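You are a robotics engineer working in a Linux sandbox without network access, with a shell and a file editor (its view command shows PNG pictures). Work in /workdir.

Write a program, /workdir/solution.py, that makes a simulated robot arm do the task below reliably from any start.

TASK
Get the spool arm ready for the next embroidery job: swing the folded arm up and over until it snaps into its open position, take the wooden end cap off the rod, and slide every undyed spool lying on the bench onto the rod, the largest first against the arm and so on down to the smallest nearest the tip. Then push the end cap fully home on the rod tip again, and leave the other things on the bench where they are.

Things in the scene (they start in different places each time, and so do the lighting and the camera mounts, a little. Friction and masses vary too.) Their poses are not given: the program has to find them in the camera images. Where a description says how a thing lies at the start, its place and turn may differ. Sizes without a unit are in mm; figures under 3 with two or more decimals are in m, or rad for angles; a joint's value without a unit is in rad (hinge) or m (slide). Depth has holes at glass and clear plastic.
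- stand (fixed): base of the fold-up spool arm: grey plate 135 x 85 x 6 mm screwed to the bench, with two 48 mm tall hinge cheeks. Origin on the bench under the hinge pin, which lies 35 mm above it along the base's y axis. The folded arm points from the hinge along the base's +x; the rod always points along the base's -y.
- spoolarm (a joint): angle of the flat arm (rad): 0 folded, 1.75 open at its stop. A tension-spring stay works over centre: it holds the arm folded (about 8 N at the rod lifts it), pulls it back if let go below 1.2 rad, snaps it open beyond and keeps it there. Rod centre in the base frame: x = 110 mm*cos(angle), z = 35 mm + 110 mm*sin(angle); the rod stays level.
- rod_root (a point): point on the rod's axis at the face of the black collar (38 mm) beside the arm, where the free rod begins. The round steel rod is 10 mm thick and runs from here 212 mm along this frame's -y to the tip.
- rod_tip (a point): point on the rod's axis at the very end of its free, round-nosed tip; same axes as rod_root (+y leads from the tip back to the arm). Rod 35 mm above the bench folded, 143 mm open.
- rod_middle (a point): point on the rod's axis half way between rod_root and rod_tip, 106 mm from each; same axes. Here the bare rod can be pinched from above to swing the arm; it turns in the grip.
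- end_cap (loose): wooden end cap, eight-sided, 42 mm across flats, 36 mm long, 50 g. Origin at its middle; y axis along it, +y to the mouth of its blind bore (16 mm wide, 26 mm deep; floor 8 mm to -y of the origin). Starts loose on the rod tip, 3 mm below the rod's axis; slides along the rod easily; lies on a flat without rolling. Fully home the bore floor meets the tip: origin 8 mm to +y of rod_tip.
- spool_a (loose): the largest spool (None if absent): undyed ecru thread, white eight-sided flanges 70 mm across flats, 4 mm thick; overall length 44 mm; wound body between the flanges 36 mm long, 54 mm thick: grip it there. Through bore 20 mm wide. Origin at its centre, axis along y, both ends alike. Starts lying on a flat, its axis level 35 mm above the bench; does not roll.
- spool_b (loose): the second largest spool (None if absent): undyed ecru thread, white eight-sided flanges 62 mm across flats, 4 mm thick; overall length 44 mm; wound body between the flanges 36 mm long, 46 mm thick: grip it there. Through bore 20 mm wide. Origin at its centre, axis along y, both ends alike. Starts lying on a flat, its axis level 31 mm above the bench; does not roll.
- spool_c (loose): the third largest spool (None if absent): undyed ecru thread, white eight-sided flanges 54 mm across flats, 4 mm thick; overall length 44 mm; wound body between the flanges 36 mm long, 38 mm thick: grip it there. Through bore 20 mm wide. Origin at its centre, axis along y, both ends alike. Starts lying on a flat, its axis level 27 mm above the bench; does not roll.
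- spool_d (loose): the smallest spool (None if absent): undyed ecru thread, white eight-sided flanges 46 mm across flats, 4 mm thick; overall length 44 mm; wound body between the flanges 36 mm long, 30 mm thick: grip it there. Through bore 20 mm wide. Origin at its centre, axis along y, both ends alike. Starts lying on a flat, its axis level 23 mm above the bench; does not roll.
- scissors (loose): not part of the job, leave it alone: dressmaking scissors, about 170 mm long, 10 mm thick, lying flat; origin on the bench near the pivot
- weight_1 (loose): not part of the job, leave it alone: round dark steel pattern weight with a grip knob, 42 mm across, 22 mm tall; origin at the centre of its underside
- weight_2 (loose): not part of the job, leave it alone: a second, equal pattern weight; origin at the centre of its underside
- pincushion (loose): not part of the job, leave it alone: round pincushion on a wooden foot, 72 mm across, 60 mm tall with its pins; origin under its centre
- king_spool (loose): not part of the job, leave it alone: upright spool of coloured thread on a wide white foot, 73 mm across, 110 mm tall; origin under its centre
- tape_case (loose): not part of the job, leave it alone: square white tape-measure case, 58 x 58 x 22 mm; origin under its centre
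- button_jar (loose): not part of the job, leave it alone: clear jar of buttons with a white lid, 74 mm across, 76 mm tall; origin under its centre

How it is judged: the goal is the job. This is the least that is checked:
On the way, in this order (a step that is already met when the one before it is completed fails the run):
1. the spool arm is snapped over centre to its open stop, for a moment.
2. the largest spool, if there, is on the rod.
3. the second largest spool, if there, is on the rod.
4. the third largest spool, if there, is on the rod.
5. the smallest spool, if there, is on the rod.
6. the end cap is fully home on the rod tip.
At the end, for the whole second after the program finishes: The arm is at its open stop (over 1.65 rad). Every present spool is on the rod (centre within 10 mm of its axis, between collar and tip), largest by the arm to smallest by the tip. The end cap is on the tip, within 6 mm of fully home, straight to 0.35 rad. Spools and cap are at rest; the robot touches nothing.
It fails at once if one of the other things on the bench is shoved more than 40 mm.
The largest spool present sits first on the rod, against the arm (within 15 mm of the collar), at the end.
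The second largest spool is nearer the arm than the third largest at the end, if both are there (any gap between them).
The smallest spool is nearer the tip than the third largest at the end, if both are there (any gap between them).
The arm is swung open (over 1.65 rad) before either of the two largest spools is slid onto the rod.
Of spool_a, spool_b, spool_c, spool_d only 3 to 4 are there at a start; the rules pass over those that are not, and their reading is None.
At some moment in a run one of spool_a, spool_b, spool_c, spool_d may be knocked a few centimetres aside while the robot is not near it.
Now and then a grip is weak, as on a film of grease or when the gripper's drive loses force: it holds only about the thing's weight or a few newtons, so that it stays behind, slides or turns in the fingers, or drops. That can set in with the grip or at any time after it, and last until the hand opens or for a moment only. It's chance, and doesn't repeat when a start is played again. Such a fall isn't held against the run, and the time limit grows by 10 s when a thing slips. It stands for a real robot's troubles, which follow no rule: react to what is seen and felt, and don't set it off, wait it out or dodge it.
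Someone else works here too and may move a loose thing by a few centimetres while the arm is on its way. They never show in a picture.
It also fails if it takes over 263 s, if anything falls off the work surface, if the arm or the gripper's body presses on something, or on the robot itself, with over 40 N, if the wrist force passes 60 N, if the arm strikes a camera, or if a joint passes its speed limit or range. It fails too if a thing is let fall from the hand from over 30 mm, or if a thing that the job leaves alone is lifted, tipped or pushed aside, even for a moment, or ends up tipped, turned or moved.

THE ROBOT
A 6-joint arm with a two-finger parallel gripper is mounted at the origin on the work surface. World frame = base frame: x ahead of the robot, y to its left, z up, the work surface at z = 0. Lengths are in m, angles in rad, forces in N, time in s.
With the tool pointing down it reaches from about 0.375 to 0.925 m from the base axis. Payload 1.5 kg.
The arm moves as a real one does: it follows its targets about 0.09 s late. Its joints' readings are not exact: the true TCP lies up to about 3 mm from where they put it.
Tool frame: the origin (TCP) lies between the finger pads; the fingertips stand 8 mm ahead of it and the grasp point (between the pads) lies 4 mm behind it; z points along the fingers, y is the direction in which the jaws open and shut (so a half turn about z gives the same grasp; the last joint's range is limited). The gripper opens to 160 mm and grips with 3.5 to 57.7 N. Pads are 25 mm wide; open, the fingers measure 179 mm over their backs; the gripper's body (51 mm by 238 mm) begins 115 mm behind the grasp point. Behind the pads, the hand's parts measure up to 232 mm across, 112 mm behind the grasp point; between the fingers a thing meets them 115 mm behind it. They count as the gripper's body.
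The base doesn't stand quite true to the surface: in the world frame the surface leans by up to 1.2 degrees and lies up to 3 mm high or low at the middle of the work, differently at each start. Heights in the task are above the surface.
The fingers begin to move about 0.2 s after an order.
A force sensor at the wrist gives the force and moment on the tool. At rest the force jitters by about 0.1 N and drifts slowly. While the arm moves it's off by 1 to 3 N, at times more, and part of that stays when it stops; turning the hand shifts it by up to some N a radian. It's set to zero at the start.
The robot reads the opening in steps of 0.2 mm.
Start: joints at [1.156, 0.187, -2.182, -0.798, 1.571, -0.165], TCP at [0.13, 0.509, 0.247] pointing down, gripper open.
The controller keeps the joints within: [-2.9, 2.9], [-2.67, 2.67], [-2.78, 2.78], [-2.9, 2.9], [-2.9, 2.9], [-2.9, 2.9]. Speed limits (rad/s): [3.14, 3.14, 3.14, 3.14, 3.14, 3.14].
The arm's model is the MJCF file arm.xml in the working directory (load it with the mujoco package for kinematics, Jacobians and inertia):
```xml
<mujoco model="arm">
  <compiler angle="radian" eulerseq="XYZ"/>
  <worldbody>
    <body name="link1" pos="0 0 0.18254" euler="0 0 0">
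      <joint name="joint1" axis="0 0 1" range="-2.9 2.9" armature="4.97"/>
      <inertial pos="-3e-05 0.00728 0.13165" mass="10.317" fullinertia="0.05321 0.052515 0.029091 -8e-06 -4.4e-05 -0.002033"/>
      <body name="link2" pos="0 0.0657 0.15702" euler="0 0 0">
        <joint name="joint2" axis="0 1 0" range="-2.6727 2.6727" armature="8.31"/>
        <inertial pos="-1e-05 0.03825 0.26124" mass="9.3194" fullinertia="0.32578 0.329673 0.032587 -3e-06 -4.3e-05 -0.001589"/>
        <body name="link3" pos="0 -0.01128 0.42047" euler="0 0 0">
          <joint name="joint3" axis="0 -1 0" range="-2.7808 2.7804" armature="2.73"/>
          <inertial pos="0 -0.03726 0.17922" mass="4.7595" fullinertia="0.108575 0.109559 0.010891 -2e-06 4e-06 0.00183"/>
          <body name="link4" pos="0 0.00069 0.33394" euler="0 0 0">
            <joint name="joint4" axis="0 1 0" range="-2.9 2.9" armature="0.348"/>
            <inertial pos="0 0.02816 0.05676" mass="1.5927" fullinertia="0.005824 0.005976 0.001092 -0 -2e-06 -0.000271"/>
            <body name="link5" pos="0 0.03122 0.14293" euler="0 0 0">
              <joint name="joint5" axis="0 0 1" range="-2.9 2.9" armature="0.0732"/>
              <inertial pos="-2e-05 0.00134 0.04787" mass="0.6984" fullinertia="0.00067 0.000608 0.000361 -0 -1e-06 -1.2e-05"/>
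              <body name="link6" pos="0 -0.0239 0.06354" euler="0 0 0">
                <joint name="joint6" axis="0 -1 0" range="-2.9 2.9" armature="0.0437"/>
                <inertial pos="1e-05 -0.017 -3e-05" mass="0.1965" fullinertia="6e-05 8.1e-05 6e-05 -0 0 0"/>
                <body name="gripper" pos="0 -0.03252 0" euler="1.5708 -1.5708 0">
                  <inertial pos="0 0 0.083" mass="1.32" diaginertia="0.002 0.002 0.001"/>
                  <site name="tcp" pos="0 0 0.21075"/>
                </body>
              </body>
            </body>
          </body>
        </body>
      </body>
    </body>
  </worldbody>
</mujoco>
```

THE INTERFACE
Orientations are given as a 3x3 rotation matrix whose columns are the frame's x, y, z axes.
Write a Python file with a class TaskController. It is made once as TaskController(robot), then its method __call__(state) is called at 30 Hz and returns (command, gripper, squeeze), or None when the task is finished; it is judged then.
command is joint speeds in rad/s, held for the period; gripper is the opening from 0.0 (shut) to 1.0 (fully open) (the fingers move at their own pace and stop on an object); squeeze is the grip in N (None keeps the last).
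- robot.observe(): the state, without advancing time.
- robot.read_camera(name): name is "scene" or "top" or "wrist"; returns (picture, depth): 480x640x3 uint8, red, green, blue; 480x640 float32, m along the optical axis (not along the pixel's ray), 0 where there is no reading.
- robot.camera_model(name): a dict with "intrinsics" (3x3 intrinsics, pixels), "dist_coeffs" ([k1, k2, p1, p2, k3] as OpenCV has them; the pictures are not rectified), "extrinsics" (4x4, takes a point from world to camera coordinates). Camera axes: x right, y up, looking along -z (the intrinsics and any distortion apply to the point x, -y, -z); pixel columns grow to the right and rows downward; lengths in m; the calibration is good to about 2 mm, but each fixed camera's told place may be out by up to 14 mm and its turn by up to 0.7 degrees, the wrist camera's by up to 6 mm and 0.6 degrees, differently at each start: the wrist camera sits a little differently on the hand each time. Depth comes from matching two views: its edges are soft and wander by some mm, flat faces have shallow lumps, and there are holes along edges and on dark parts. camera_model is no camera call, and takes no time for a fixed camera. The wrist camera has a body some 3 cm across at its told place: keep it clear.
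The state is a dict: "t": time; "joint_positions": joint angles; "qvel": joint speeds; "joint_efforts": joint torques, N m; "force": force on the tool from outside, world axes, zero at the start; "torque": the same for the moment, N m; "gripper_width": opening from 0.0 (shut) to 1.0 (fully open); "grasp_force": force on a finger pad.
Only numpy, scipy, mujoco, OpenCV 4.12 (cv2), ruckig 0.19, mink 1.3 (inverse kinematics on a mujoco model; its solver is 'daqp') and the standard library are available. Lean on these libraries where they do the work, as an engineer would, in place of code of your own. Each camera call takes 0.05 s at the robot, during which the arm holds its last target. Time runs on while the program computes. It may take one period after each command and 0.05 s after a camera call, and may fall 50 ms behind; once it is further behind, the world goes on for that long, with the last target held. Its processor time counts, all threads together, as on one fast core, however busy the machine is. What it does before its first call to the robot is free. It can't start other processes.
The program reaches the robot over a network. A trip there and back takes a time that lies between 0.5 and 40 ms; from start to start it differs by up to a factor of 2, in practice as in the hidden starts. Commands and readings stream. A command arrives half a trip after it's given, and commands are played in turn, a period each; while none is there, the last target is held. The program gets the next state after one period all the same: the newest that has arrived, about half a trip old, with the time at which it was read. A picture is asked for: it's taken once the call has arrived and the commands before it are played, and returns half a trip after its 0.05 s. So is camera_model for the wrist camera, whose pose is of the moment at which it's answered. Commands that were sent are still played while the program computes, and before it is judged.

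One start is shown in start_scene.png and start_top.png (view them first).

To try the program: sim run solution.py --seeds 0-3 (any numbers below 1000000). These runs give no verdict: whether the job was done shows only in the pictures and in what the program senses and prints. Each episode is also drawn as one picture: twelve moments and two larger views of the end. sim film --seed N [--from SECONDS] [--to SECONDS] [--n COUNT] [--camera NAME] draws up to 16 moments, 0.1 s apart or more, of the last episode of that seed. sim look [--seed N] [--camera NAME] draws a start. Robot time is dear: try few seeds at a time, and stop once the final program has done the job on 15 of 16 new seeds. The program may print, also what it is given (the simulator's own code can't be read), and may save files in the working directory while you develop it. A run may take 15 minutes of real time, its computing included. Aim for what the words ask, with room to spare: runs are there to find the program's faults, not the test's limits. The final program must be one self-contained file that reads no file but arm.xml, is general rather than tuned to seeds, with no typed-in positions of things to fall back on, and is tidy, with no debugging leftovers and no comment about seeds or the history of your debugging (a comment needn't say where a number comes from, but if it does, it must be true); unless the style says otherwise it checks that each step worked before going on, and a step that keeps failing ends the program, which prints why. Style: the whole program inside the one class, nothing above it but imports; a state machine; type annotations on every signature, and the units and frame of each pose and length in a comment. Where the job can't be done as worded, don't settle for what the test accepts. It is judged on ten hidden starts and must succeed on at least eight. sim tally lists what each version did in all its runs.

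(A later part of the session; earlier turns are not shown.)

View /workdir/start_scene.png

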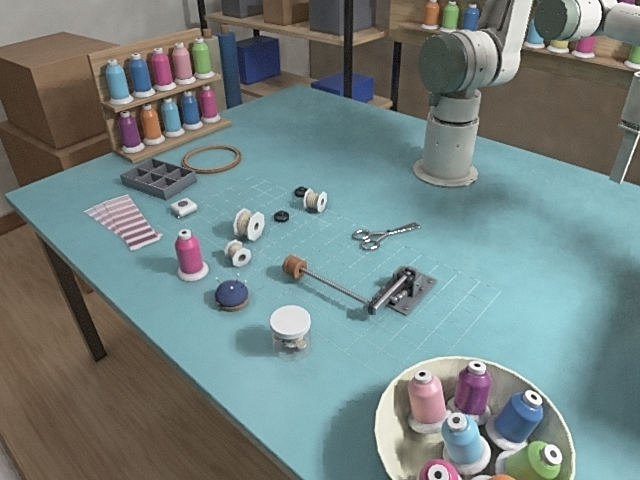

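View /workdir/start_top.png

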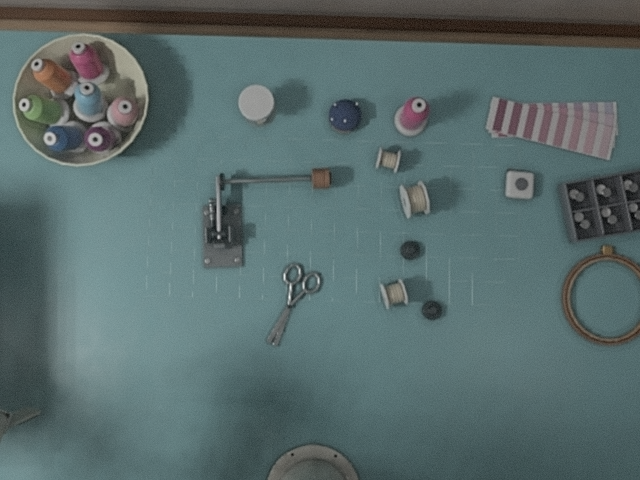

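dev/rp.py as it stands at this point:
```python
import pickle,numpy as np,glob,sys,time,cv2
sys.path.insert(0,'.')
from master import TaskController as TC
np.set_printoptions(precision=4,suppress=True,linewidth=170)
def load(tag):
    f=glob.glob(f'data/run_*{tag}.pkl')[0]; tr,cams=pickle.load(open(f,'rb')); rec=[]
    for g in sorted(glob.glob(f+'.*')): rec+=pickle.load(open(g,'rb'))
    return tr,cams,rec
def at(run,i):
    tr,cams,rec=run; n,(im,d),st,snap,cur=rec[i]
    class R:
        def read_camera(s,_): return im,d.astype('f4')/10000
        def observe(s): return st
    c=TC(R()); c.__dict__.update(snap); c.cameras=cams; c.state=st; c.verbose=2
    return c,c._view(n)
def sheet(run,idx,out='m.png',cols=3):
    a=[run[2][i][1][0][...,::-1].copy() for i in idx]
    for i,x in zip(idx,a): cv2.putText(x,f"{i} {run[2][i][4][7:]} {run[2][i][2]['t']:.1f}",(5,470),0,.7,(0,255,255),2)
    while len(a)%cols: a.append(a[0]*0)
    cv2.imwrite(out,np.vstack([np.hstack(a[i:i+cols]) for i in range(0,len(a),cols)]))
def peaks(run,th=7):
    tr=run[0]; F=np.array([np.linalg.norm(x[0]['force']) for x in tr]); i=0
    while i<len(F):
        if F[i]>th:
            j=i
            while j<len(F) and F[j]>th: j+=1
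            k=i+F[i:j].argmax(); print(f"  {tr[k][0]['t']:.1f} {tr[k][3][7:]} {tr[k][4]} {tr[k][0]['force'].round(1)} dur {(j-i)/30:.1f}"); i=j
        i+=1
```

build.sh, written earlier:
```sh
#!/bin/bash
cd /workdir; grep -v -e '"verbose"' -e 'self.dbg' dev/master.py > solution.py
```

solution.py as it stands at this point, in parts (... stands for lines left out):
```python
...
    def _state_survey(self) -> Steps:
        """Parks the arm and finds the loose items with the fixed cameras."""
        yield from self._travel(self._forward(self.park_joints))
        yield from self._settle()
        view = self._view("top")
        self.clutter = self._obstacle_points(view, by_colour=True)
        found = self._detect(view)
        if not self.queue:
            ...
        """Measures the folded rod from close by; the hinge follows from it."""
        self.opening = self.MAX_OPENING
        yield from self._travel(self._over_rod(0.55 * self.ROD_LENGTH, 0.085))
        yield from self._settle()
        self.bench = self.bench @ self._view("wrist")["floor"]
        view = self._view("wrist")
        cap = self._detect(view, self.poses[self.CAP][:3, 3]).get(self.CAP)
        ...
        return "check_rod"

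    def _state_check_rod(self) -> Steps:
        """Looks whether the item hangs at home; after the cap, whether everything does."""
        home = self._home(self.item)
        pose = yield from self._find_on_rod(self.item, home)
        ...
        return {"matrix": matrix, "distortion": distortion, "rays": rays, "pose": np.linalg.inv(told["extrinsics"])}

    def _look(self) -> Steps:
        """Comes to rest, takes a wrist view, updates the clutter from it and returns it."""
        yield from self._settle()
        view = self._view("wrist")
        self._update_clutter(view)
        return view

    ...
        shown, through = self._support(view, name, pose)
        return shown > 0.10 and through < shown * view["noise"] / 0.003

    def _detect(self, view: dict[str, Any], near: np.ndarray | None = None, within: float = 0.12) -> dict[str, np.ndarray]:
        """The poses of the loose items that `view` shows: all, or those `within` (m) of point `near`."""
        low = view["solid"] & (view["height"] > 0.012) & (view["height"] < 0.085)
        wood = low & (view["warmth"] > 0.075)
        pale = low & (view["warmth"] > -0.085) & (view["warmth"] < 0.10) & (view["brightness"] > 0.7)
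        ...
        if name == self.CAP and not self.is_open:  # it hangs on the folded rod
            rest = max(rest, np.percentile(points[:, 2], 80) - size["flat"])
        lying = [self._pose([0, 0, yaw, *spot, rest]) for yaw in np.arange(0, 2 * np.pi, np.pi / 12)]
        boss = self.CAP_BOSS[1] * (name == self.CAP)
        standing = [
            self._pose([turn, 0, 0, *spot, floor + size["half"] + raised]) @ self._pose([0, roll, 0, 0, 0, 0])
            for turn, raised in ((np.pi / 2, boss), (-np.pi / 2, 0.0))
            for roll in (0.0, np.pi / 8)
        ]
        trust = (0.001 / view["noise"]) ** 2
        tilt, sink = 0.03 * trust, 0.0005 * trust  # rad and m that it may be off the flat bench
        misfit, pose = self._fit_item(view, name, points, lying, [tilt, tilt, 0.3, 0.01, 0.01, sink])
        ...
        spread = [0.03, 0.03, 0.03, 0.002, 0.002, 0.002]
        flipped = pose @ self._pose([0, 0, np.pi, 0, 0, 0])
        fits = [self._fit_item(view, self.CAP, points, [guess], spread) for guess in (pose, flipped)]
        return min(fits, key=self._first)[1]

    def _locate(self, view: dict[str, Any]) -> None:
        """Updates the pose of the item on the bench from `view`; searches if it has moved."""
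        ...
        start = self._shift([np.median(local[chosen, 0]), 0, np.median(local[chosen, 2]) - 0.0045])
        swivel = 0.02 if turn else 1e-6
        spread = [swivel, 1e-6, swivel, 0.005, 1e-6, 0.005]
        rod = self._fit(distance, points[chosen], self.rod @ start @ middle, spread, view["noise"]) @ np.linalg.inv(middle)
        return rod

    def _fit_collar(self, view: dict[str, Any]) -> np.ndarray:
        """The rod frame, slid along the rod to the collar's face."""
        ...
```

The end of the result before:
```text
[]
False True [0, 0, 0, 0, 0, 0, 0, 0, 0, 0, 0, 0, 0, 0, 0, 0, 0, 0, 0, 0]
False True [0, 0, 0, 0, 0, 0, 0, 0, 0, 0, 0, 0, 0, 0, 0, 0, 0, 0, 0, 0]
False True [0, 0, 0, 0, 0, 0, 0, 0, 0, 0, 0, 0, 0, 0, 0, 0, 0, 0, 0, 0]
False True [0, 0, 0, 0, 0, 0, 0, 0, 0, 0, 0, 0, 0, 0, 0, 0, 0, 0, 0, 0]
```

```bash
cd /workdir; OMP_NUM_THREADS=1 python - <<'E'
import sys; sys.path.insert(0,'dev')
from rp import *
r=load('703638'); c,v=at(r,26); c.verbose=0; old=c.clutter.copy(); c._update_clutter(v); c.poses|=c._detect(v,c.poses[c.item][:3,3]); P=c.poses[c.item]
o=c._obstacles(); o=o[~c._on_item(o,c.item,P)]
g=next(c._grasps(c.item,P)); l=c._transform(np.linalg.inv(g['tool']),o)
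for b in c._hand_boxes(g['opening'],False)+.006*np.array([-1,1,1,.5]):
    k=(l[:,0]>b[0])&(l[:,0]<b[1])&(abs(l[:,1])<b[2])&(l[:,2]<b[3]); print(b,k.sum()); print((l[k][:8]*1000).round(), o[k][:3])
E
```

```text
[-0.0185  0.0185  0.0465  0.011 ] 0
[] []
[-0.0185  0.0185  0.05   -0.057 ] 10
[[  -4.   50. -140.]
 [  -5.   50. -151.]
 [  -4.   50. -163.]
 [   2.   50. -123.]
 [   2.   50. -131.]
 [   1.   50. -151.]
 [   7.   50. -147.]
 [   8.   50. -152.]] [[ 0.4633 -0.2681  0.1651]
 [ 0.4632 -0.2684  0.1763]
 [ 0.4632 -0.2674  0.1886]]
[-0.032  0.032  0.125 -0.111] 339
[[ -12.  -54. -174.]
 [  -8.  -53. -130.]
 [  -9.  -53. -137.]
 [ -10.  -54. -162.]
 [  -9.  -54. -164.]
 [  -8.  -55. -174.]
 [  -8.  -55. -175.]
 [  -6.  -53. -116.]] [[ 0.3595 -0.2761  0.1992]
 [ 0.3599 -0.2721  0.1553]
 [ 0.36   -0.2729  0.1627]]
[ 0.02   0.111  0.036 -0.165] 0
[] []
```

```bash
cd /workdir; python - <<'E'
s=open('dev/master.py').read()
def rep(a,b,n=1):
    global s
    assert s.count(a)>=1,a
    s=s.replace(a,b)
def between(a,b,new):
    global s
    i=s.index(a); j=s.index(b,i); s=s[:i]+new+s[j:]
rep('''returns it."""
        yield from self._settle()
''','''returns it."""
        yield from self._settle()
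        yield from self._await_fingers()
''')
rep('''        yield from self._settle()
        self.bench = self.bench @''','''        yield from self._settle()
        yield from self._await_fingers()
        self.bench = self.bench @''')
between('        boss = self.CAP_BOSS[1] * (name','        trust =','''        standing = [
            self._pose([turn, 0, 0, *spot, floor + size["half"]]) @ self._pose([0, roll, 0, 0, 0, 0])
            for turn in (np.pi / 2, -np.pi / 2)
            for roll in (0.0, np.pi / 8)
        ]
''')
rep('''        return min(fits, key=self._first)[1]
''','''        return fits[1][1] if fits[1][0] < 0.97 * fits[0][0] else fits[0][1]
''')
rep('"""Looks whether the item hangs at home; after the cap, whether everything does."""','"""Looks whether the item hangs on the rod, and whether it is home."""')
rep('''    def _detect(self, view: dict[str, Any], near: np.ndarray | None = None, within: float = 0.12) -> dict[str, np.ndarray]:''','''    def _detect(
        self, view: dict[str, Any], near: np.ndarray | None = None, within: float = 0.12
    ) -> dict[str, np.ndarray]:''')
rep('''        rod = self._fit(distance, points[chosen], self.rod @ start @ middle, spread, view["noise"]) @ np.linalg.inv(middle)
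''','''        rod = self._fit(distance, points[chosen], self.rod @ start @ middle, spread, view["noise"])
        rod = rod @ np.linalg.inv(middle)
''')
open('dev/master.py','w').write(s)
E
dev/build.sh; sed -n 628,930p solution.py
```

```bash
cd /workdir; sleep 1; sed -n 930,1270p solution.py
```

```text
                        "standoff": self.FINGERTIP - nearest + 0.008,
                    }

    def _plan_grasp(self, like: np.ndarray | None = None) -> dict[str, Any] | None:
        """The first grasp with room for the hand and for lifting the item out, or None.

        If a tool pose `like` is given, only grasps turned as it is are tried.
        """
        pose = self.poses[self.item]
        obstacles = self._obstacles()
        obstacles = obstacles[np.linalg.norm(obstacles - pose[:3, 3], axis=1) < 0.40]
        obstacles = obstacles[~self._on_item(obstacles, self.item, pose)]
        for grasp in self._grasps(self.item, pose):
            if like is not None and self._turn(grasp["tool"], like) > 0.1:
                continue
            if self._can_reach(grasp["tool"], grasp["opening"], obstacles, grasp["margin"]):
                way_out = (self._shift(-out * grasp["tool"][:3, 2]) @ pose for out in np.arange(0.02, 0.22, 0.01))
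                if all(self._on_item(obstacles, self.item, lifted).sum() < 3 for lifted in way_out):
                    return grasp
        return None

    def _neighbour(self) -> str:
        """The loose item that is most likely to be keeping the hand from the present one."""
        loose = [name for name in self.queue[len(self.threaded):] if name != self.CAP or self.is_uncapped]
        gaps = {name: np.linalg.norm((self.poses[name] - self.poses[self.item])[:2, 3]) for name in loose}
        near = [name for name in loose if name != self.item and gaps[name] < 0.11]
        if not near:
            raise RuntimeError("there is no room for the hand")
        return min(near, key=gaps.get)

    def _plan_pinch(self) -> np.ndarray:
        """The tool pose for pinching the rod, as near its middle as the things about it allow."""
        obstacles = self.clutter[~self._on_arm(self.clutter)]
        for station in self.ROD_LENGTH / 2 + np.array([0.0, -0.025, 0.025, -0.05]):
            tool = self._over_rod(station, -0.009)
            if self._can_reach(tool, 0.034, obstacles, 0.005):
                return tool
        raise RuntimeError("there is no room to pinch the rod")

    def _plan_place(self) -> np.ndarray:
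        """The tool pose that lays the held item at the nearest roomy spot away from the open rod."""
        here = self._tool()[:3, 3] * [1, 1, 0]
        lane = self._arm_points(self._rod_at(self.OPEN_ANGLE), [], self.ROD_LENGTH + 0.10)
        obstacles = np.vstack([self._obstacles(), lane])
        tip = self._transform(self.hinge, np.array([0, -self.ROD_LENGTH, 0])) * [1, 1, 0]
        spots = tip + np.mgrid[-0.3:0.31:0.015, -0.3:0.31:0.015, 0:1].reshape(3, -1).T
        spots = spots[np.abs(np.linalg.norm(spots, axis=1) - 0.59) < 0.17]  # well within reach
        room = cKDTree(obstacles[:, :2]).query(spots[:, :2])[0]
        cost = np.linalg.norm(spots - here, axis=1) + 8 * np.maximum(0.10 - room, 0)
        for index in np.argsort(cost):
            if room[index] < 0.06:
                continue
            for sign in (1, -1):
                tool = self._resting_tool(spots[index], sign * self.rod[:3, 1])
                if self._under_open_rod(tool @ self.in_hand, self.queue[:-1]):
                    break
                if self._can_reach(tool, self.grip_width + 0.024, obstacles, 0.012):
                    return tool
        raise RuntimeError("there is no free place on the bench")

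    def _resting_tool(self, spot: np.ndarray, along: np.ndarray) -> np.ndarray:
        """The tool pose at which the held item lies on the bench under `spot`, its axis `along`."""
        pitch = np.arcsin(np.clip(self.in_hand[2, 1], -1, 1))  # rad, of its axis towards the fingertips
        left = pitch - np.clip(pitch, -0.8, 0.8)  # what the hand cannot take out; it topples by that much
        tool = self._carry_to(spot, np.cos(left) * along / np.linalg.norm(along) - np.sin(left) * self.UP)
        item = self._transform(tool @ self.in_hand, self.surfaces[self.item])
        fingers = self._transform(tool, self._corners(self._hand_boxes(self.grip_width, False)))
        tool[2, 3] -= min(item[:, 2].min(), fingers[:, 2].min() - 0.004)
        return tool

    def _carry_to(self, centre: np.ndarray, along: np.ndarray | None = None) -> np.ndarray:
        """The most upright tool pose that puts the held item at `centre`, its axis `along` (the rod)."""
        along = self.rod[:3, 1] if along is None else along
        turn = Rotation.align_vectors([along, -self.UP], [self.in_hand[:3, 1], self.UP], [np.inf, 1])[0]
        return self._pose([*turn.as_rotvec(), *(centre - turn.apply(self.in_hand[:3, 3]))])

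    def _under_open_rod(self, pose: np.ndarray, load: list[str]) -> bool:
        """Whether the open rod, carrying `load`, keeps the hand from gripping an item at `pose`."""
        rod = self._arm_points(self._rod_at(self.OPEN_ANGLE), load, self.ROD_LENGTH)
        along = pose[:3, 1] * np.sign(pose[:3, 1] @ self.rod[:3, 1])
        return not self._is_clear(self._upright(pose[:3, 3], along), 0.08, rod, 0.015)

    def _can_reach(self, tool: np.ndarray, opening: float, obstacles: np.ndarray, margin: float) -> bool:
        """Whether the arm can come in to pose `tool` with the hand and the wrist clear of everything."""
        corners = self._transform(tool, self._corners(self._hand_boxes(opening, False)))
        if corners[:, 2].min() < 0.003 or not self._is_clear(tool, opening, obstacles, margin):
            return False
        entry = self._solve(self._entry(tool))
        if entry is None or self._solve(tool, entry, 0.06) is None:
            return False
        links = np.array([self.solver.data.body(f"link{n}").xpos for n in (4, 5, 6)])
        links = self._transform(np.linalg.inv(self.bench), links)
        gaps = np.linalg.norm(obstacles[obstacles[:, 2] > 0.07, None] - links, axis=2)
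        off_base = np.linalg.norm(links[:, :2], axis=1).min()
        return bool(links[:, 2].min() > 0.16 and off_base > 0.165 and gaps.min(initial=1.0) > 0.085)

    def _is_clear(
        self, tool: np.ndarray, opening: float, obstacles: np.ndarray, margin: float, loaded: bool = False
    ) -> bool:
        """Whether the hand, coming along its axis to pose `tool`, misses `obstacles` by `margin` (m)."""
        x, y, z = self._transform(np.linalg.inv(tool), obstacles).T
        hit = np.zeros(len(x), bool)
        for x_min, x_max, y_max, z_max in self._hand_boxes(opening, loaded) + margin * np.array([-1, 1, 1, 0.5]):
            hit |= (x > x_min) & (x < x_max) & (np.abs(y) < y_max) & (z < z_max)
        return np.count_nonzero(hit) < 3

    def _hand_boxes(self, opening: float, loaded: bool) -> np.ndarray:
        """The hand as boxes open at the back: rows of x_min, x_max, |y|_max, z_max (m, tool frame)."""
        pad = self.PAD_HALF_WIDTH
        boxes = [
            [-pad, pad, opening / 2 + 0.0095, self.FINGERTIP],  # fingertips
            [-pad, pad, opening / 2 + 0.013, self.PAD_TOP],  # finger roots
            [-0.026, 0.026, 0.119, -0.114],  # body
            [0.026, 0.105, 0.030, -0.168],  # camera
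        ]
        if loaded:
            ahead = 0.0 if self.in_hand is None else max(self.in_hand[2, 3], 0.0)
            boxes.append([-0.04, 0.04, 0.04, 0.04 + ahead])
        return np.array(boxes)

    @staticmethod
    def _corners(boxes: np.ndarray) -> np.ndarray:
        """The front corners of the hand's boxes (m, tool frame)."""
        return np.array([[x, s * y, z] for x0, x1, y, z in boxes for x in (x0, x1) for s in (1, -1)])

    def _obstacles(self) -> np.ndarray:
        """Points on all that the hand must miss: what has been seen, and the arm with its load."""
        load = self.threaded + [self.CAP] * (not self.is_uncapped)
        return np.vstack([self.clutter, self._arm_points(self.rod, load, self.ROD_LENGTH)])

    def _arm_points(self, rod: np.ndarray, load: list[str], length: float) -> np.ndarray:
        """Points on a rod `length` (m) long at pose `rod`, on its collar and on the items `load`."""
        stations = np.arange(0.0, length + 0.002, 0.002)
        parts = [np.c_[0 * stations + x, -stations, 0 * stations + 0.005] for x in (-0.005, 0.0, 0.005)]
        parts.append(np.mgrid[-0.02:0.021:0.005, 0:0.016:0.005, 0.02:0.03].reshape(3, -1).T)
        parts += [self.surfaces[name][::3] - [0, self._home(name), 0] for name in load]
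        return self._transform(rod, np.vstack(parts))

    def _on_arm(self, points: np.ndarray) -> np.ndarray:
        """Which `points` belong to the bare rod or the cap on it."""
        x, y, z = self._transform(np.linalg.inv(self.rod), points).T
        radius = np.where(y < 0.035 - self.ROD_LENGTH, 0.032, 0.014)
        return (np.hypot(x, z) < radius) & (y < 0) & (y > -self.ROD_LENGTH - 0.025)

    def _on_item(self, points: np.ndarray, name: str, pose: np.ndarray) -> np.ndarray:
        """Which `points` lie in the item `name` at `pose`, or within a few mm of it."""
        size = self.ITEMS[name]
        local = self._transform(np.linalg.inv(pose), points)
        in_core = (np.hypot(local[:, 0], local[:, 2]) < size["body"]) & (np.abs(local[:, 1]) < size["half"] + 0.005)
        return in_core | (self._distance(name, local) < 0.005)

    # ------------------------------------------------------------------ places on the rod

    def _rod_at(self, angle: float) -> np.ndarray:
        """The rod frame with the arm at `angle` (rad)."""
        return self.hinge @ self._shift(self.ARM_LENGTH * np.array([np.cos(angle), 0, np.sin(angle)]))

    def _on_axis(self, station: float) -> np.ndarray:
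        """The point on the rod's axis at `station`: the distance (m) from the collar."""
        return self.rod[:3, 3] - station * self.rod[:3, 1]

    def _station(self, pose: np.ndarray) -> float:
        return float((self.rod - pose)[:3, 3] @ self.rod[:3, 1])

    def _off_axis(self, pose: np.ndarray) -> float:
        """Distance (m) of `pose` from the rod's axis."""
        return float(np.linalg.norm(pose[:3, 3] - self._on_axis(self._station(pose))))

    def _home(self, name: str) -> float:
        """The station (m) of an item's middle when the job is done."""
        if name == self.CAP:
            return self.ROD_LENGTH - self.CAP_FLOOR
        return (2 * self.queue.index(name) + 1) * self.ITEMS[name]["half"]

    def _bare_from(self) -> float:
        """The station (m) at which the threaded spools end."""
        return sum(2 * self.ITEMS[name]["half"] for name in self.threaded)

    def _over_rod(self, station: float, height: float) -> np.ndarray:
        """The tool pose `height` (m) above the rod at `station` (m), the camera on the arm's side."""
        return self._upright(self._on_axis(station) + height * self.UP, self.rod[:3, 1])

    # ------------------------------------------------------------------ seeing

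    def _load_camera(self, name: str) -> dict[str, Any]:
        """A camera's lens, its told pose (base frame) and its pixels' rays at 1 m depth (own frame)."""
        told = self.robot.camera_model(name)
        matrix, distortion = np.array(told["intrinsics"]), np.array(told["dist_coeffs"])
        x, y = cv2.initInverseRectificationMap(matrix, distortion, None, np.eye(3), (640, 480), cv2.CV_32FC1)
        rays = np.dstack([x, -y, -np.ones_like(x)])
        return {"matrix": matrix, "distortion": distortion, "rays": rays, "pose": np.linalg.inv(told["extrinsics"])}

    def _look(self) -> Steps:
        """Comes to rest, takes a wrist view, updates the clutter from it and returns it."""
        yield from self._settle()
        yield from self._await_fingers()
        view = self._view("wrist")
        self._update_clutter(view)
        return view

    def _view(self, camera: str) -> dict[str, Any]:
        """Takes a picture.

        Per pixel: depth (m), points (m), height above the bench as seen (m), warmth and
        brightness of the colour, and masks `sharp` (trusty depth) and `solid` (sharp, above the
        bench and not the hand). Also the poses of the camera, the tool and the bench as seen.
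        """
        picture, depth = self.robot.read_camera(camera)
        self.state = self.robot.observe()
        lens, tool, is_wrist = self.cameras[camera], self._tool(), camera == "wrist"
        pose = tool @ self.mount if is_wrist else np.linalg.inv(self.bench) @ lens["pose"]
        depth = np.where(depth > 0, depth, cv2.medianBlur(depth, 3))
        local = lens["rays"] * depth[..., None]  # m, camera frame
        floor = self._fit_floor(self._transform(pose, local[::8, ::8][depth[::8, ::8] > 0]))
        if not is_wrist:  # a fixed camera's told pose is rough: level it on the bench
            pose = self._shift(self.top_shift * (camera == "top")) @ np.linalg.inv(floor) @ pose
            floor = np.eye(4)
        step = cv2.morphologyEx(depth, cv2.MORPH_GRADIENT, np.ones((3, 3), np.uint8))
        sharp = (depth > 0) & (step < (0.008 if is_wrist else 0.05))
        height = cv2.transform(local, (np.linalg.inv(floor) @ pose)[2:3])
        free = sharp.copy()
        if is_wrist:
            x, y, z = cv2.split(cv2.transform(local, self.mount[:3]))
            finger = (np.abs(x) < 0.017) & (np.abs(np.abs(y) - self._width() / 2 - 0.007) < 0.009)
            free &= (z > -0.07) & ~(finger & (z < self.FINGERTIP + 0.008))
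        red, green, blue = cv2.split(cv2.blur(picture, (3, 3)).astype(np.float32))
        brightness = red + green + blue + 1
        return {
            "lens": lens,
            "pose": pose,
            "tool": tool,
            "floor": floor,
            "noise": 0.001 if is_wrist else 0.0025,  # m
            "depth": depth,
            "nearest": cv2.erode(depth, np.ones((7, 7), np.uint8)),
            "points": cv2.transform(local, pose[:3]),
            "height": height,
            "warmth": (red - blue) / brightness,
            "brightness": brightness / np.median(brightness[::8, ::8]),
            "sharp": sharp,
            "free": free,
            "solid": free & (height > (0.004 if is_wrist else 0.008)),
        }

    def _fit_floor(self, points: np.ndarray) -> np.ndarray:
        """The pose of the plane that most of the low `points` lie in, turned about their middle."""
        points = points[np.abs(points[:, 2]) < 0.04]
        if len(points) < 200:
            raise RuntimeError("the bench is not in view")
        middle = np.median(points, axis=0)
        terms = np.c_[(points - middle)[:, :2], np.ones(len(points))]
        near = np.ones(len(points), bool)
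        for tolerance in (0.010, 0.005, 0.003, 0.003):  # m
            slope_x, slope_y, level = plane = np.linalg.lstsq(terms[near], points[near, 2], rcond=None)[0]
            near = np.abs(terms @ plane - points[:, 2]) < tolerance
        floor = self._pose([slope_y, -slope_x, 0, middle[0], middle[1], level])
        return floor @ self._shift([-middle[0], -middle[1], 0])

    def _height(self, view: dict[str, Any], point: np.ndarray) -> float:
        """Height (m) of `point` above the bench as `view` shows it."""
        return float((point - view["floor"][:3, 3]) @ view["floor"][:3, 2])

    def _depth_beyond(self, view: dict[str, Any], points: np.ndarray, layer: str = "depth") -> np.ndarray:
        """How far (m) beyond each point `view` sees: negative if it is hidden, NaN if unknown."""
        x, y, z = (self._transform(np.linalg.inv(view["pose"]), points) * [1, -1, -1]).T
        lens = view["lens"]
        flat = np.c_[x, y] / np.maximum(z, 0.01)[:, None]
        radius_squared = np.sum(flat**2, axis=1)
        flat *= 1 + lens["distortion"][0] * radius_squared[:, None]
        column, row = np.rint(flat * lens["matrix"].diagonal()[:2] + lens["matrix"][:2, 2]).astype(int).T
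        inside = (z > 0.01) & (radius_squared < 2) & (column >= 0) & (column < 640) & (row >= 0) & (row < 480)
        seen = np.zeros(len(points))
        seen[inside] = view[layer][row[inside], column[inside]]
        return np.where(seen > 0, seen - z, np.nan)

    def _obstacle_points(self, view: dict[str, Any], by_colour: bool = False) -> np.ndarray:
        """Points, 4 mm apart, on all that `view` shows on the bench.

        `by_colour` adds things that are too flat for a fixed camera's depth, at height zero.
        """
        off_colour = view["warmth"] > np.median(view["warmth"][::8, ::8]) + 0.05
        flat = off_colour & (np.abs(view["height"]) < 0.008) & by_colour
        mask = (cv2.medianBlur((view["solid"] | flat).astype(np.uint8), 3) > 0) & view["free"]
        mask &= (view["height"] > -0.008) & (view["height"] < 0.20)
        points = view["points"][mask].astype(float)
        points[~view["solid"][mask], 2] = 0.0
        cells = np.floor(points / 0.004).astype(np.int64) @ [1 << 24, 1 << 12, 1]
        return points[np.unique(cells, return_index=True)[1]]

    def _update_clutter(self, view: dict[str, Any]) -> None:
        """Replaces the remembered clutter by what `view` shows, except where the hand or the rod hides it."""
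        kept = self.clutter[~(self._depth_beyond(view, self.clutter) > -0.06)]
        fresh = self._obstacle_points(view)
        if self.in_hand is not None:
            fresh = fresh[np.linalg.norm(fresh - (view["tool"] @ self.in_hand)[:3, 3], axis=1) > 0.055]
        self.clutter = np.vstack([kept, fresh])

    def _distance(self, name: str, points: np.ndarray) -> np.ndarray:
        """Signed distance (m) from an item's surface to `points` (item frame)."""
        size = self.ITEMS[name]
        x, y, z = np.abs(points[:, 0]), points[:, 1], np.abs(points[:, 2])
        radius = np.hypot(x, z)
        octagon = np.maximum(np.maximum(x, z), (x + z) / np.sqrt(2)) - size["flat"]
```

```text
        octagon = np.maximum(np.maximum(x, z), (x + z) / np.sqrt(2)) - size["flat"]
        ends = np.abs(y) - size["half"]
        bore = size["bore"] - radius
        if name == self.CAP:
            boss = np.maximum(radius - self.CAP_BOSS[0], np.abs(y + size["half"]) - self.CAP_BOSS[1])
            return np.maximum(np.minimum(np.maximum(octagon, ends), boss), np.minimum(bore, y + self.CAP_FLOOR))
        flanges = np.maximum(octagon, np.abs(ends + self.FLANGE / 2) - self.FLANGE / 2)
        return np.maximum(np.minimum(flanges, np.maximum(radius - size["body"], ends)), bore)

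    def _sample_surface(self, name: str) -> np.ndarray:
        """Points spread over an item's outside (m, item frame)."""
        grid = np.mgrid[-0.04:0.0401:0.001, -0.024:0.0241:0.001, -0.04:0.0401:0.001].reshape(3, -1).T
        outside = np.hypot(grid[:, 0], grid[:, 2]) > self.ITEMS[name]["bore"] + 0.001
        surface = grid[outside & (np.abs(self._distance(name, grid)) < 0.0003)]
        return surface[np.random.default_rng(0).choice(len(surface), 1200, replace=False)]

    def _fit(
        self, distance: Callable[[np.ndarray], np.ndarray], points: np.ndarray, guess: np.ndarray,
        spread: list[float], noise: float,
    ) -> np.ndarray:
        """The pose near `guess` that puts `points` on the surface where `distance` is zero.

        `spread` is how far it may be expected to turn (rad) and move (m) about the guess's own
        axes; `noise` is the points' scatter (m).
        """
        local = self._transform(np.linalg.inv(guess), self._thin(points, 500))
        scale = np.array(spread)

        def misfit(change: np.ndarray) -> np.ndarray:
            moved = Rotation.from_rotvec(change[:3] * scale[:3]).apply(local - change[3:] * scale[3:], inverse=True)
            error = distance(moved) / noise
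            return np.r_[np.sign(error) * np.sqrt(np.log1p(error**2)), change]  # Cauchy loss on the points

        change = least_squares(misfit, np.zeros(6), method="lm", max_nfev=250, xtol=1e-3, ftol=1e-4).x
        return guess @ self._pose(change * scale)

    def _fit_item(
        self, view: dict[str, Any], name: str, points: np.ndarray, guesses: list[np.ndarray], spread: list[float]
    ) -> tuple[float, np.ndarray]:
        """Fits an item to `points` from the best of `guesses`; returns the misfit (m) and the pose."""

        def distance(local: np.ndarray) -> np.ndarray:
            return self._distance(name, local)

        def misfit(pose: np.ndarray) -> float:
            gaps = np.abs(distance(self._transform(np.linalg.inv(pose), points)))
            return float(np.minimum(gaps, 0.005).mean())

        def score(pose: np.ndarray) -> float:
            return misfit(pose) + 0.004 * self._support(view, name, pose)[1]

        points = self._thin(points, 500)
        likely = sorted(guesses, key=misfit)[:2]
        rough = min((self._fit(distance, points, guess, spread, 0.003) for guess in likely), key=misfit)
        if misfit(rough) > 0.003:
            return misfit(rough), rough
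        # A flange also fits with its wrong face on the points: try a flange's thickness either way.
        starts = [rough @ self._shift([0, k * self.FLANGE, 0]) for k in (0, 1, -1)]
        pose = min((self._fit(distance, points, start, spread, view["noise"]) for start in starts), key=score)
        return misfit(pose), pose

    def _support(self, view: dict[str, Any], name: str, pose: np.ndarray) -> tuple[float, float]:
        """The shares of an item's surface, at `pose`, that `view` shows and that it sees through."""
        surface, tolerance = self._transform(pose, self.surfaces[name]), 2.5 * view["noise"]
        shown = np.abs(self._depth_beyond(view, surface)) < tolerance
        through = self._depth_beyond(view, surface, "nearest") > tolerance
        return float(shown.mean()), float(through.mean())

    def _is_shown(self, view: dict[str, Any], name: str, pose: np.ndarray) -> bool:
        """Whether `view` bears out an item at `pose`; the noisier the view, the more it may see through."""
        shown, through = self._support(view, name, pose)
        return shown > 0.10 and through < shown * view["noise"] / 0.003

    def _detect(
        self, view: dict[str, Any], near: np.ndarray | None = None, within: float = 0.12
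    ) -> dict[str, np.ndarray]:
        """The poses of the loose items that `view` shows: all, or those `within` (m) of point `near`."""
        low = view["solid"] & (view["height"] > 0.012) & (view["height"] < 0.085)
        wood = low & (view["warmth"] > 0.075)
        pale = low & (view["warmth"] > -0.085) & (view["warmth"] < 0.10) & (view["brightness"] > 0.7)
        tall = view["solid"] & (view["height"] > 0.085) & (view["height"] < 0.115)
        spools = [name for name in self.queue or self.ITEMS if name not in (self.CAP, *self.threaded)]
        fits = []
        for mask, alien, names, slack in ((wood, tall, [self.CAP], 1.3), (pale, tall | wood, spools, 1.0)):
            points, warmth = view["points"][mask].astype(float), view["warmth"][mask]
            others = view["points"][alien]
            for spot, own in self._blobs(points):
                if near is not None and np.linalg.norm(spot - near[:2]) > within:
                    continue
                is_alien = np.sum(np.linalg.norm(others[:, :2] - spot, axis=1) < 0.025) > 0.3 * own.sum()
                shows_thread = np.mean(warmth[own] > 0.015) > 0.15  # a spool that fell on end shows none
                if is_alien or not (shows_thread or self.queue):
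                    continue
                for name in self._likely(view, names, points[own]):
                    misfit, pose = self._fit_on_bench(view, name, points[own], spot)
                    is_close = misfit < slack * (0.0012 + 0.5 * view["noise"])
                    if is_close and self._is_shown(view, name, pose) and (shows_thread or abs(pose[2, 1]) > 0.7):
                        is_sought = near is not None and name == self.item
                        fits.append((misfit - 0.0002 * is_sought, pose, name))
        found: dict[str, np.ndarray] = {}
        for misfit, pose, name in sorted(fits, key=self._first):  # one place to an item, best first
            if name not in found and all(np.linalg.norm((pose - other)[:2, 3]) > 0.03 for other in found.values()):
                found[name] = self._orient_cap(view, pose) if name == self.CAP else pose
        return found

    @staticmethod
    def _first(fit: tuple) -> float:
        return fit[0]

    @staticmethod
    def _blobs(points: np.ndarray) -> list[tuple[np.ndarray, np.ndarray]]:
        """The item-sized patches that `points` cover within reach: middle (m, x and y) and mask."""
        cell, size = 0.003, 640  # m, and cells along each side of a map centred on the robot
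        xy = points[np.abs(np.linalg.norm(points[:, :2], axis=1) - 0.61) < 0.32, :2]
        covered = np.zeros((size, size), np.uint8)
        covered[tuple((xy / cell + size / 2).astype(int).T)] = 1
        covered = cv2.morphologyEx(covered, cv2.MORPH_CLOSE, np.ones((3, 3), np.uint8))
        disc = cv2.getStructuringElement(cv2.MORPH_ELLIPSE, (19, 19)).astype(np.float32)
        share = cv2.filter2D(covered.astype(np.float32), -1, disc / disc.sum())
        peaks = (share > 0.22) & (share >= cv2.dilate(share, np.ones((11, 11), np.uint8)) - 0.02)
        centroids = cv2.connectedComponentsWithStats(cv2.dilate(peaks.astype(np.uint8), None))[3][1:]
        spots = (centroids[:, ::-1] + 0.5 - size / 2) * cell
        cells = (np.argwhere(covered) + 0.5 - size / 2) * cell

        def share_out(xy: np.ndarray) -> list[np.ndarray]:
            """For each spot, which of `xy` are near it and not nearer to a distinct other spot."""
            gaps = cdist(spots, xy)
            rivals = cdist(spots, spots) > 0.032
            return [gaps[k] < gaps[rivals[k]].min(axis=0, initial=0.045) for k in range(len(spots))]

        for _ in range(2):  # the peaks of touching things lean together; this draws them apart
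            spots = np.reshape([cells[own].mean(axis=0) for own in share_out(cells) if own.any()], (-1, 2))
        return [(spot, own) for spot, own in zip(spots, share_out(points[:, :2])) if own.sum() > 50]

    def _likely(self, view: dict[str, Any], names: list[str], points: np.ndarray) -> list[str]:
        """Those of `names` that are about as tall as `points`, lying or standing."""
        top = np.percentile(points[:, 2], 95) + self._height(view, points.mean(axis=0) * [1, 1, 0])
        return [
            name for name in names
            if -0.014 < top - 2 * self.ITEMS[name]["flat"] < 0.018 or abs(top - 2 * self.ITEMS[name]["half"]) < 0.007
        ]

    def _fit_on_bench(
        self, view: dict[str, Any], name: str, points: np.ndarray, spot: np.ndarray
    ) -> tuple[float, np.ndarray]:
        """Fits an item lying or standing near `spot` (m, x and y); returns misfit (m) and pose."""
        size = self.ITEMS[name]
        floor = -self._height(view, np.array([*spot, 0.0]))
        rest = floor + size["flat"]  # m, height of its middle when lying
        if name == self.CAP and not self.is_open:  # it hangs on the folded rod
            rest = max(rest, np.percentile(points[:, 2], 80) - size["flat"])
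        lying = [self._pose([0, 0, yaw, *spot, rest]) for yaw in np.arange(0, 2 * np.pi, np.pi / 12)]
        standing = [
            self._pose([turn, 0, 0, *spot, floor + size["half"]]) @ self._pose([0, roll, 0, 0, 0, 0])
            for turn in (np.pi / 2, -np.pi / 2)
            for roll in (0.0, np.pi / 8)
        ]
        trust = (0.001 / view["noise"]) ** 2
        tilt, sink = 0.03 * trust, 0.0005 * trust  # rad and m that it may be off the flat bench
        misfit, pose = self._fit_item(view, name, points, lying, [tilt, tilt, 0.3, 0.01, 0.01, sink])
        misfit += 0.08 * abs(pose[2, 3] - rest)  # a smaller spool would fit, too, if it floated
        on_end = self._fit_item(view, name, points, standing, [tilt, 0.3, tilt, 0.01, sink, 0.01])
        return min((misfit, pose), on_end, key=self._first)

    def _orient_cap(self, view: dict[str, Any], pose: np.ndarray) -> np.ndarray:
        """The cap's `pose`, turned end for end if its bore and its boss fit `view` better so."""
        points = self._points_near(view, pose[:3, 3], 0.032)
        spread = [0.03, 0.03, 0.03, 0.002, 0.002, 0.002]
        flipped = pose @ self._pose([0, 0, np.pi, 0, 0, 0])
        fits = [self._fit_item(view, self.CAP, points, [guess], spread) for guess in (pose, flipped)]
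        return fits[1][1] if fits[1][0] < 0.97 * fits[0][0] else fits[0][1]

    def _locate(self, view: dict[str, Any]) -> None:
        """Updates the pose of the item on the bench from `view`; searches if it has moved."""
        name, last = self.item, self.poses[self.item]
        points = self._points_near(view, last[:3, 3], 0.06)
        points = points[self._on_item(points, name, last)]
        if len(points) > 200:
            misfit, pose = self._fit_item(view, name, points, [last], [0.05, 0.1, 0.05, 0.004, 0.004, 0.004])
            shown, through = self._support(view, name, pose)
            if misfit < 0.0008 and shown > 0.15 and through < 0.02:
                self.poses[name] = self._orient_cap(view, pose) if name == self.CAP else pose
                return
        found = self._detect(view, last[:3, 3], 0.09)
        if name not in found:
            raise RuntimeError("it is not where it was last seen")
        self.poses[name] = found[name]

    def _fit_in_hand(self, view: dict[str, Any]) -> bool:
        """Updates the held item's pose in the fingers from `view`; False if it cannot be made out."""
        self._check_grip()
        name, tool = self.item, view["tool"]
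        points = self._points_near(view, (tool @ self.in_hand)[:3, 3], self.ITEMS[name]["flat"] + 0.035)
        aside = np.abs((points - tool[:3, 3]) @ tool[:3, 1]) > 1.1 * self.ITEMS[name]["flat"] + 0.002
        x, y, z = self._transform(np.linalg.inv(self.rod), points).T
        on_rod = (np.hypot(x, z) < 0.007) & (y > -self.ROD_LENGTH - 0.003)
        on_stack = (np.hypot(x, z) < 0.05) & (y > -self._bare_from() - 0.001)
        points = points[~(aside | on_rod | on_stack)]
        if len(points) < 200:
            return False
        middle = self._shift(self.in_hand[:3, 3])
        for slips, tolerance in (([np.eye(4)], 0.0006), (self.slips, 0.0012)):
            moved = tool @ middle @ np.array(slips) @ np.linalg.inv(middle) @ self.in_hand
            guesses = [*moved, *(moved @ self._pose([0, np.pi / 8, 0, 0, 0, 0]))]
            misfit, pose = self._fit_item(view, name, points, guesses, [0.1, 0.2, 0.1, 0.005, 0.005, 0.005])
            shown = self._is_shown(view, name, pose)
            if misfit < tolerance and shown:
                break
        else:
            return False
        if name == self.CAP and self._off_axis(pose) > 0.02:
            pose = self._orient_cap(view, pose)
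        self._book_in_hand(np.linalg.inv(tool) @ pose)
        return True

    def _book_in_hand(self, pose: np.ndarray) -> None:
        """Notes the held item's `pose` (tool frame); a spool's end towards the camera counts as +y."""
        is_reversed = self.item != self.CAP and pose[0, 1] < 0
        self.in_hand = pose @ self._pose([0, 0, np.pi * is_reversed, 0, 0, 0])

    def _seen_on_rod(self, view: dict[str, Any], name: str, station: float, span: float) -> np.ndarray | None:
        """The pose of an item that hangs on the rod between `station` and `span` (m) beyond, or None."""
        size = self.ITEMS[name]
        points = view["points"][view["solid"]].astype(float)
        x, y, z = self._transform(np.linalg.inv(self.rod), points).T
        radius = np.hypot(x, z)
        ahead = 0.004 if name == self.CAP else -0.001  # m; a spool's face touches its neighbour's
        between = (-y > station - size["half"] - ahead) & (-y < station + span + size["half"] + ahead)
        points = points[between & (radius > 0.008) & (radius < 1.1 * size["flat"] + 0.01)]
        if len(points) < 200:
            return None
        sag = size["bore"] - self.ROD_RADIUS
        guesses = [
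            self.rod @ self._pose([0, roll, 0, 0, -place, -sag])
            for place in np.arange(station, station + span, 0.005) for roll in np.arange(3) * np.pi / 12
        ]
        misfit, pose = self._fit_item(view, name, points, guesses, [0.05, 0.2, 0.05, 0.003, 0.005, 0.003])
        shown = self._is_shown(view, name, pose)
        return pose if shown and self._off_axis(pose) < 0.009 else None

    def _rod_beside_cap(self, view: dict[str, Any], cap: np.ndarray) -> np.ndarray:
        """A rough rod frame: the line from the point `cap` that is best covered at the rod's height."""
        points = view["points"][view["solid"] & (np.abs(view["height"] - self.HINGE_HEIGHT) < 0.010)]
        tree = cKDTree(points[:, :2])
        headings = np.radians(np.arange(0, 360, 0.5))
        lines = np.c_[np.cos(headings), np.sin(headings)]
        probes = cap[:2] + lines[:, None] * np.linspace(0.03, 0.19, 33)[:, None]
        gaps = np.minimum(tree.query(probes, distance_upper_bound=0.012)[0], 0.012).mean(axis=1)
        if gaps.min() > 0.004:
            raise RuntimeError("no rod is seen at the cap")
        line = lines[gaps < gaps.min() + 0.0005].mean(axis=0)
        height = self.HINGE_HEIGHT - self._height(view, cap * [1, 1, 0])
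        rod = self._pose([0, 0, np.arctan2(-line[0], line[1]), cap[0], cap[1], height])
        return rod @ self._shift([0, self._home(self.CAP), 0])

    def _fit_rod(self, view: dict[str, Any], first: float, last: float, turn: bool = False) -> np.ndarray:
        """The rod frame, moved (and if `turn`, turned) to fit the rod between two stations (m)."""

        def distance(local: np.ndarray) -> np.ndarray:
            return np.hypot(local[:, 0], local[:, 2]) - self.ROD_RADIUS

        points = view["points"][view["solid"]].astype(float)
        local = self._transform(np.linalg.inv(self.rod), points)
        chosen = (distance(local) < 0.008) & (-local[:, 1] > first) & (-local[:, 1] < last)
        if np.count_nonzero(chosen) < 80:
            raise RuntimeError("the rod is not where it should be")
        middle = self._shift([0, -(first + last) / 2, 0])
        start = self._shift([np.median(local[chosen, 0]), 0, np.median(local[chosen, 2]) - 0.0045])
        swivel = 0.02 if turn else 1e-6
        spread = [swivel, 1e-6, swivel, 0.005, 1e-6, 0.005]
        rod = self._fit(distance, points[chosen], self.rod @ start @ middle, spread, view["noise"])
        rod = rod @ np.linalg.inv(middle)
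        return rod

    def _fit_collar(self, view: dict[str, Any]) -> np.ndarray:
        """The rod frame, slid along the rod to the collar's face."""
        x, y, z = self._transform(np.linalg.inv(self.rod), view["points"][view["solid"]]).T
        rim = (np.abs(np.hypot(x, z) - 0.0145) < 0.0055) & (z > 0) & (np.abs(y) < 0.03)
        if np.count_nonzero(rim) < 20:
            raise RuntimeError("the collar is not seen")
        face = np.percentile(y[rim], 5) - 0.001  # m; the outermost pixels are not `solid`
        return self.rod @ self._shift([0, face, 0])

    def _fit_fingers(self, view: dict[str, Any]) -> np.ndarray:
        """The correction (tool frame) that puts the fingers in `view` where they are known to be."""
        half = self._width() / 2

        def distance(local: np.ndarray) -> np.ndarray:
            sides, z = np.abs(local[:, 0]) - self.PAD_HALF_WIDTH, local[:, 2]
            inner = half - np.abs(local[:, 1])
            pad = np.maximum(inner, self.PAD_TOP - z)
            return np.maximum(np.maximum(np.minimum(pad, inner + self.PAD_THICKNESS), sides), z - self.FINGERTIP)

        points = self._transform(np.linalg.inv(view["tool"]), view["points"][view["sharp"]])
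        points = points[(np.abs(distance(points)) < 0.012) & (points[:, 2] > -0.10)]
        if len(points) < 1000:
            raise RuntimeError("the wrist camera does not see the fingers")
        told = self._shift(self.mount[:3, 3])

        def misfit(change: np.ndarray) -> np.ndarray:
            moved = self._transform(told @ self._pose(change) @ np.linalg.inv(told), points)
            return np.r_[distance(moved) / 0.0005, change / [0.005, 0.005, 0.005, 0.004, 0.004, 0.004]]

        points = self._thin(points, 4000)
        change = least_squares(misfit, np.zeros(6), loss="soft_l1", x_scale=0.005).x
        return told @ self._pose(change) @ np.linalg.inv(told)

    @staticmethod
    def _points_near(view: dict[str, Any], centre: np.ndarray, radius: float) -> np.ndarray:
        """The solid points of `view` within `radius` (m) of `centre`."""
        points = view["points"][view["solid"]].astype(float)
        return points[np.linalg.norm(points - centre, axis=1) < radius]

    @staticmethod
    def _thin(points: np.ndarray, count: int) -> np.ndarray:
        """At most `count` of `points`, evenly chosen."""
        return points[np.linspace(0, len(points) - 1, min(count, len(points))).astype(int)]

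    # ------------------------------------------------------------------ moving

    def _travel(self, goal: np.ndarray) -> Steps:
        """Goes to tool pose `goal`, rising on the way no higher than the things in between ask."""
        start = self._target()
        if np.linalg.norm((goal - start)[:3, 3]) < 0.002 and self._turn(goal, start) < 0.02:
            return
        obstacles = self._obstacles()
        obstacles = obstacles[obstacles[:, 2] > 0.02]
        loaded = self.in_hand is not None
        opening = max(self.opening, self._width())
        for level in np.arange(min(start[2, 3], goal[2, 3]), self.CRUISE_HEIGHT + 0.09, 0.03):
            ends = [self._shift(max(level - pose[2, 3], 0.0) * self.UP) @ pose for pose in (start, goal)]
            first, last = self._solve(ends[0], self.joints, 0.01), self._solve(ends[1], room=0.04)
            if first is None or last is None:
                raise RuntimeError("the place is out of reach")
            count = 4 + int(np.abs(last - first).max() / 0.05)
            way = (self._forward(joints) for joints in np.linspace(first, last, count))
            if all(self._is_clear(pose, opening, obstacles, 0.010, loaded) for pose in way):
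                break
        else:
            raise RuntimeError("there is no free way")
        yield from self._move(ends[0], 0.20)
```

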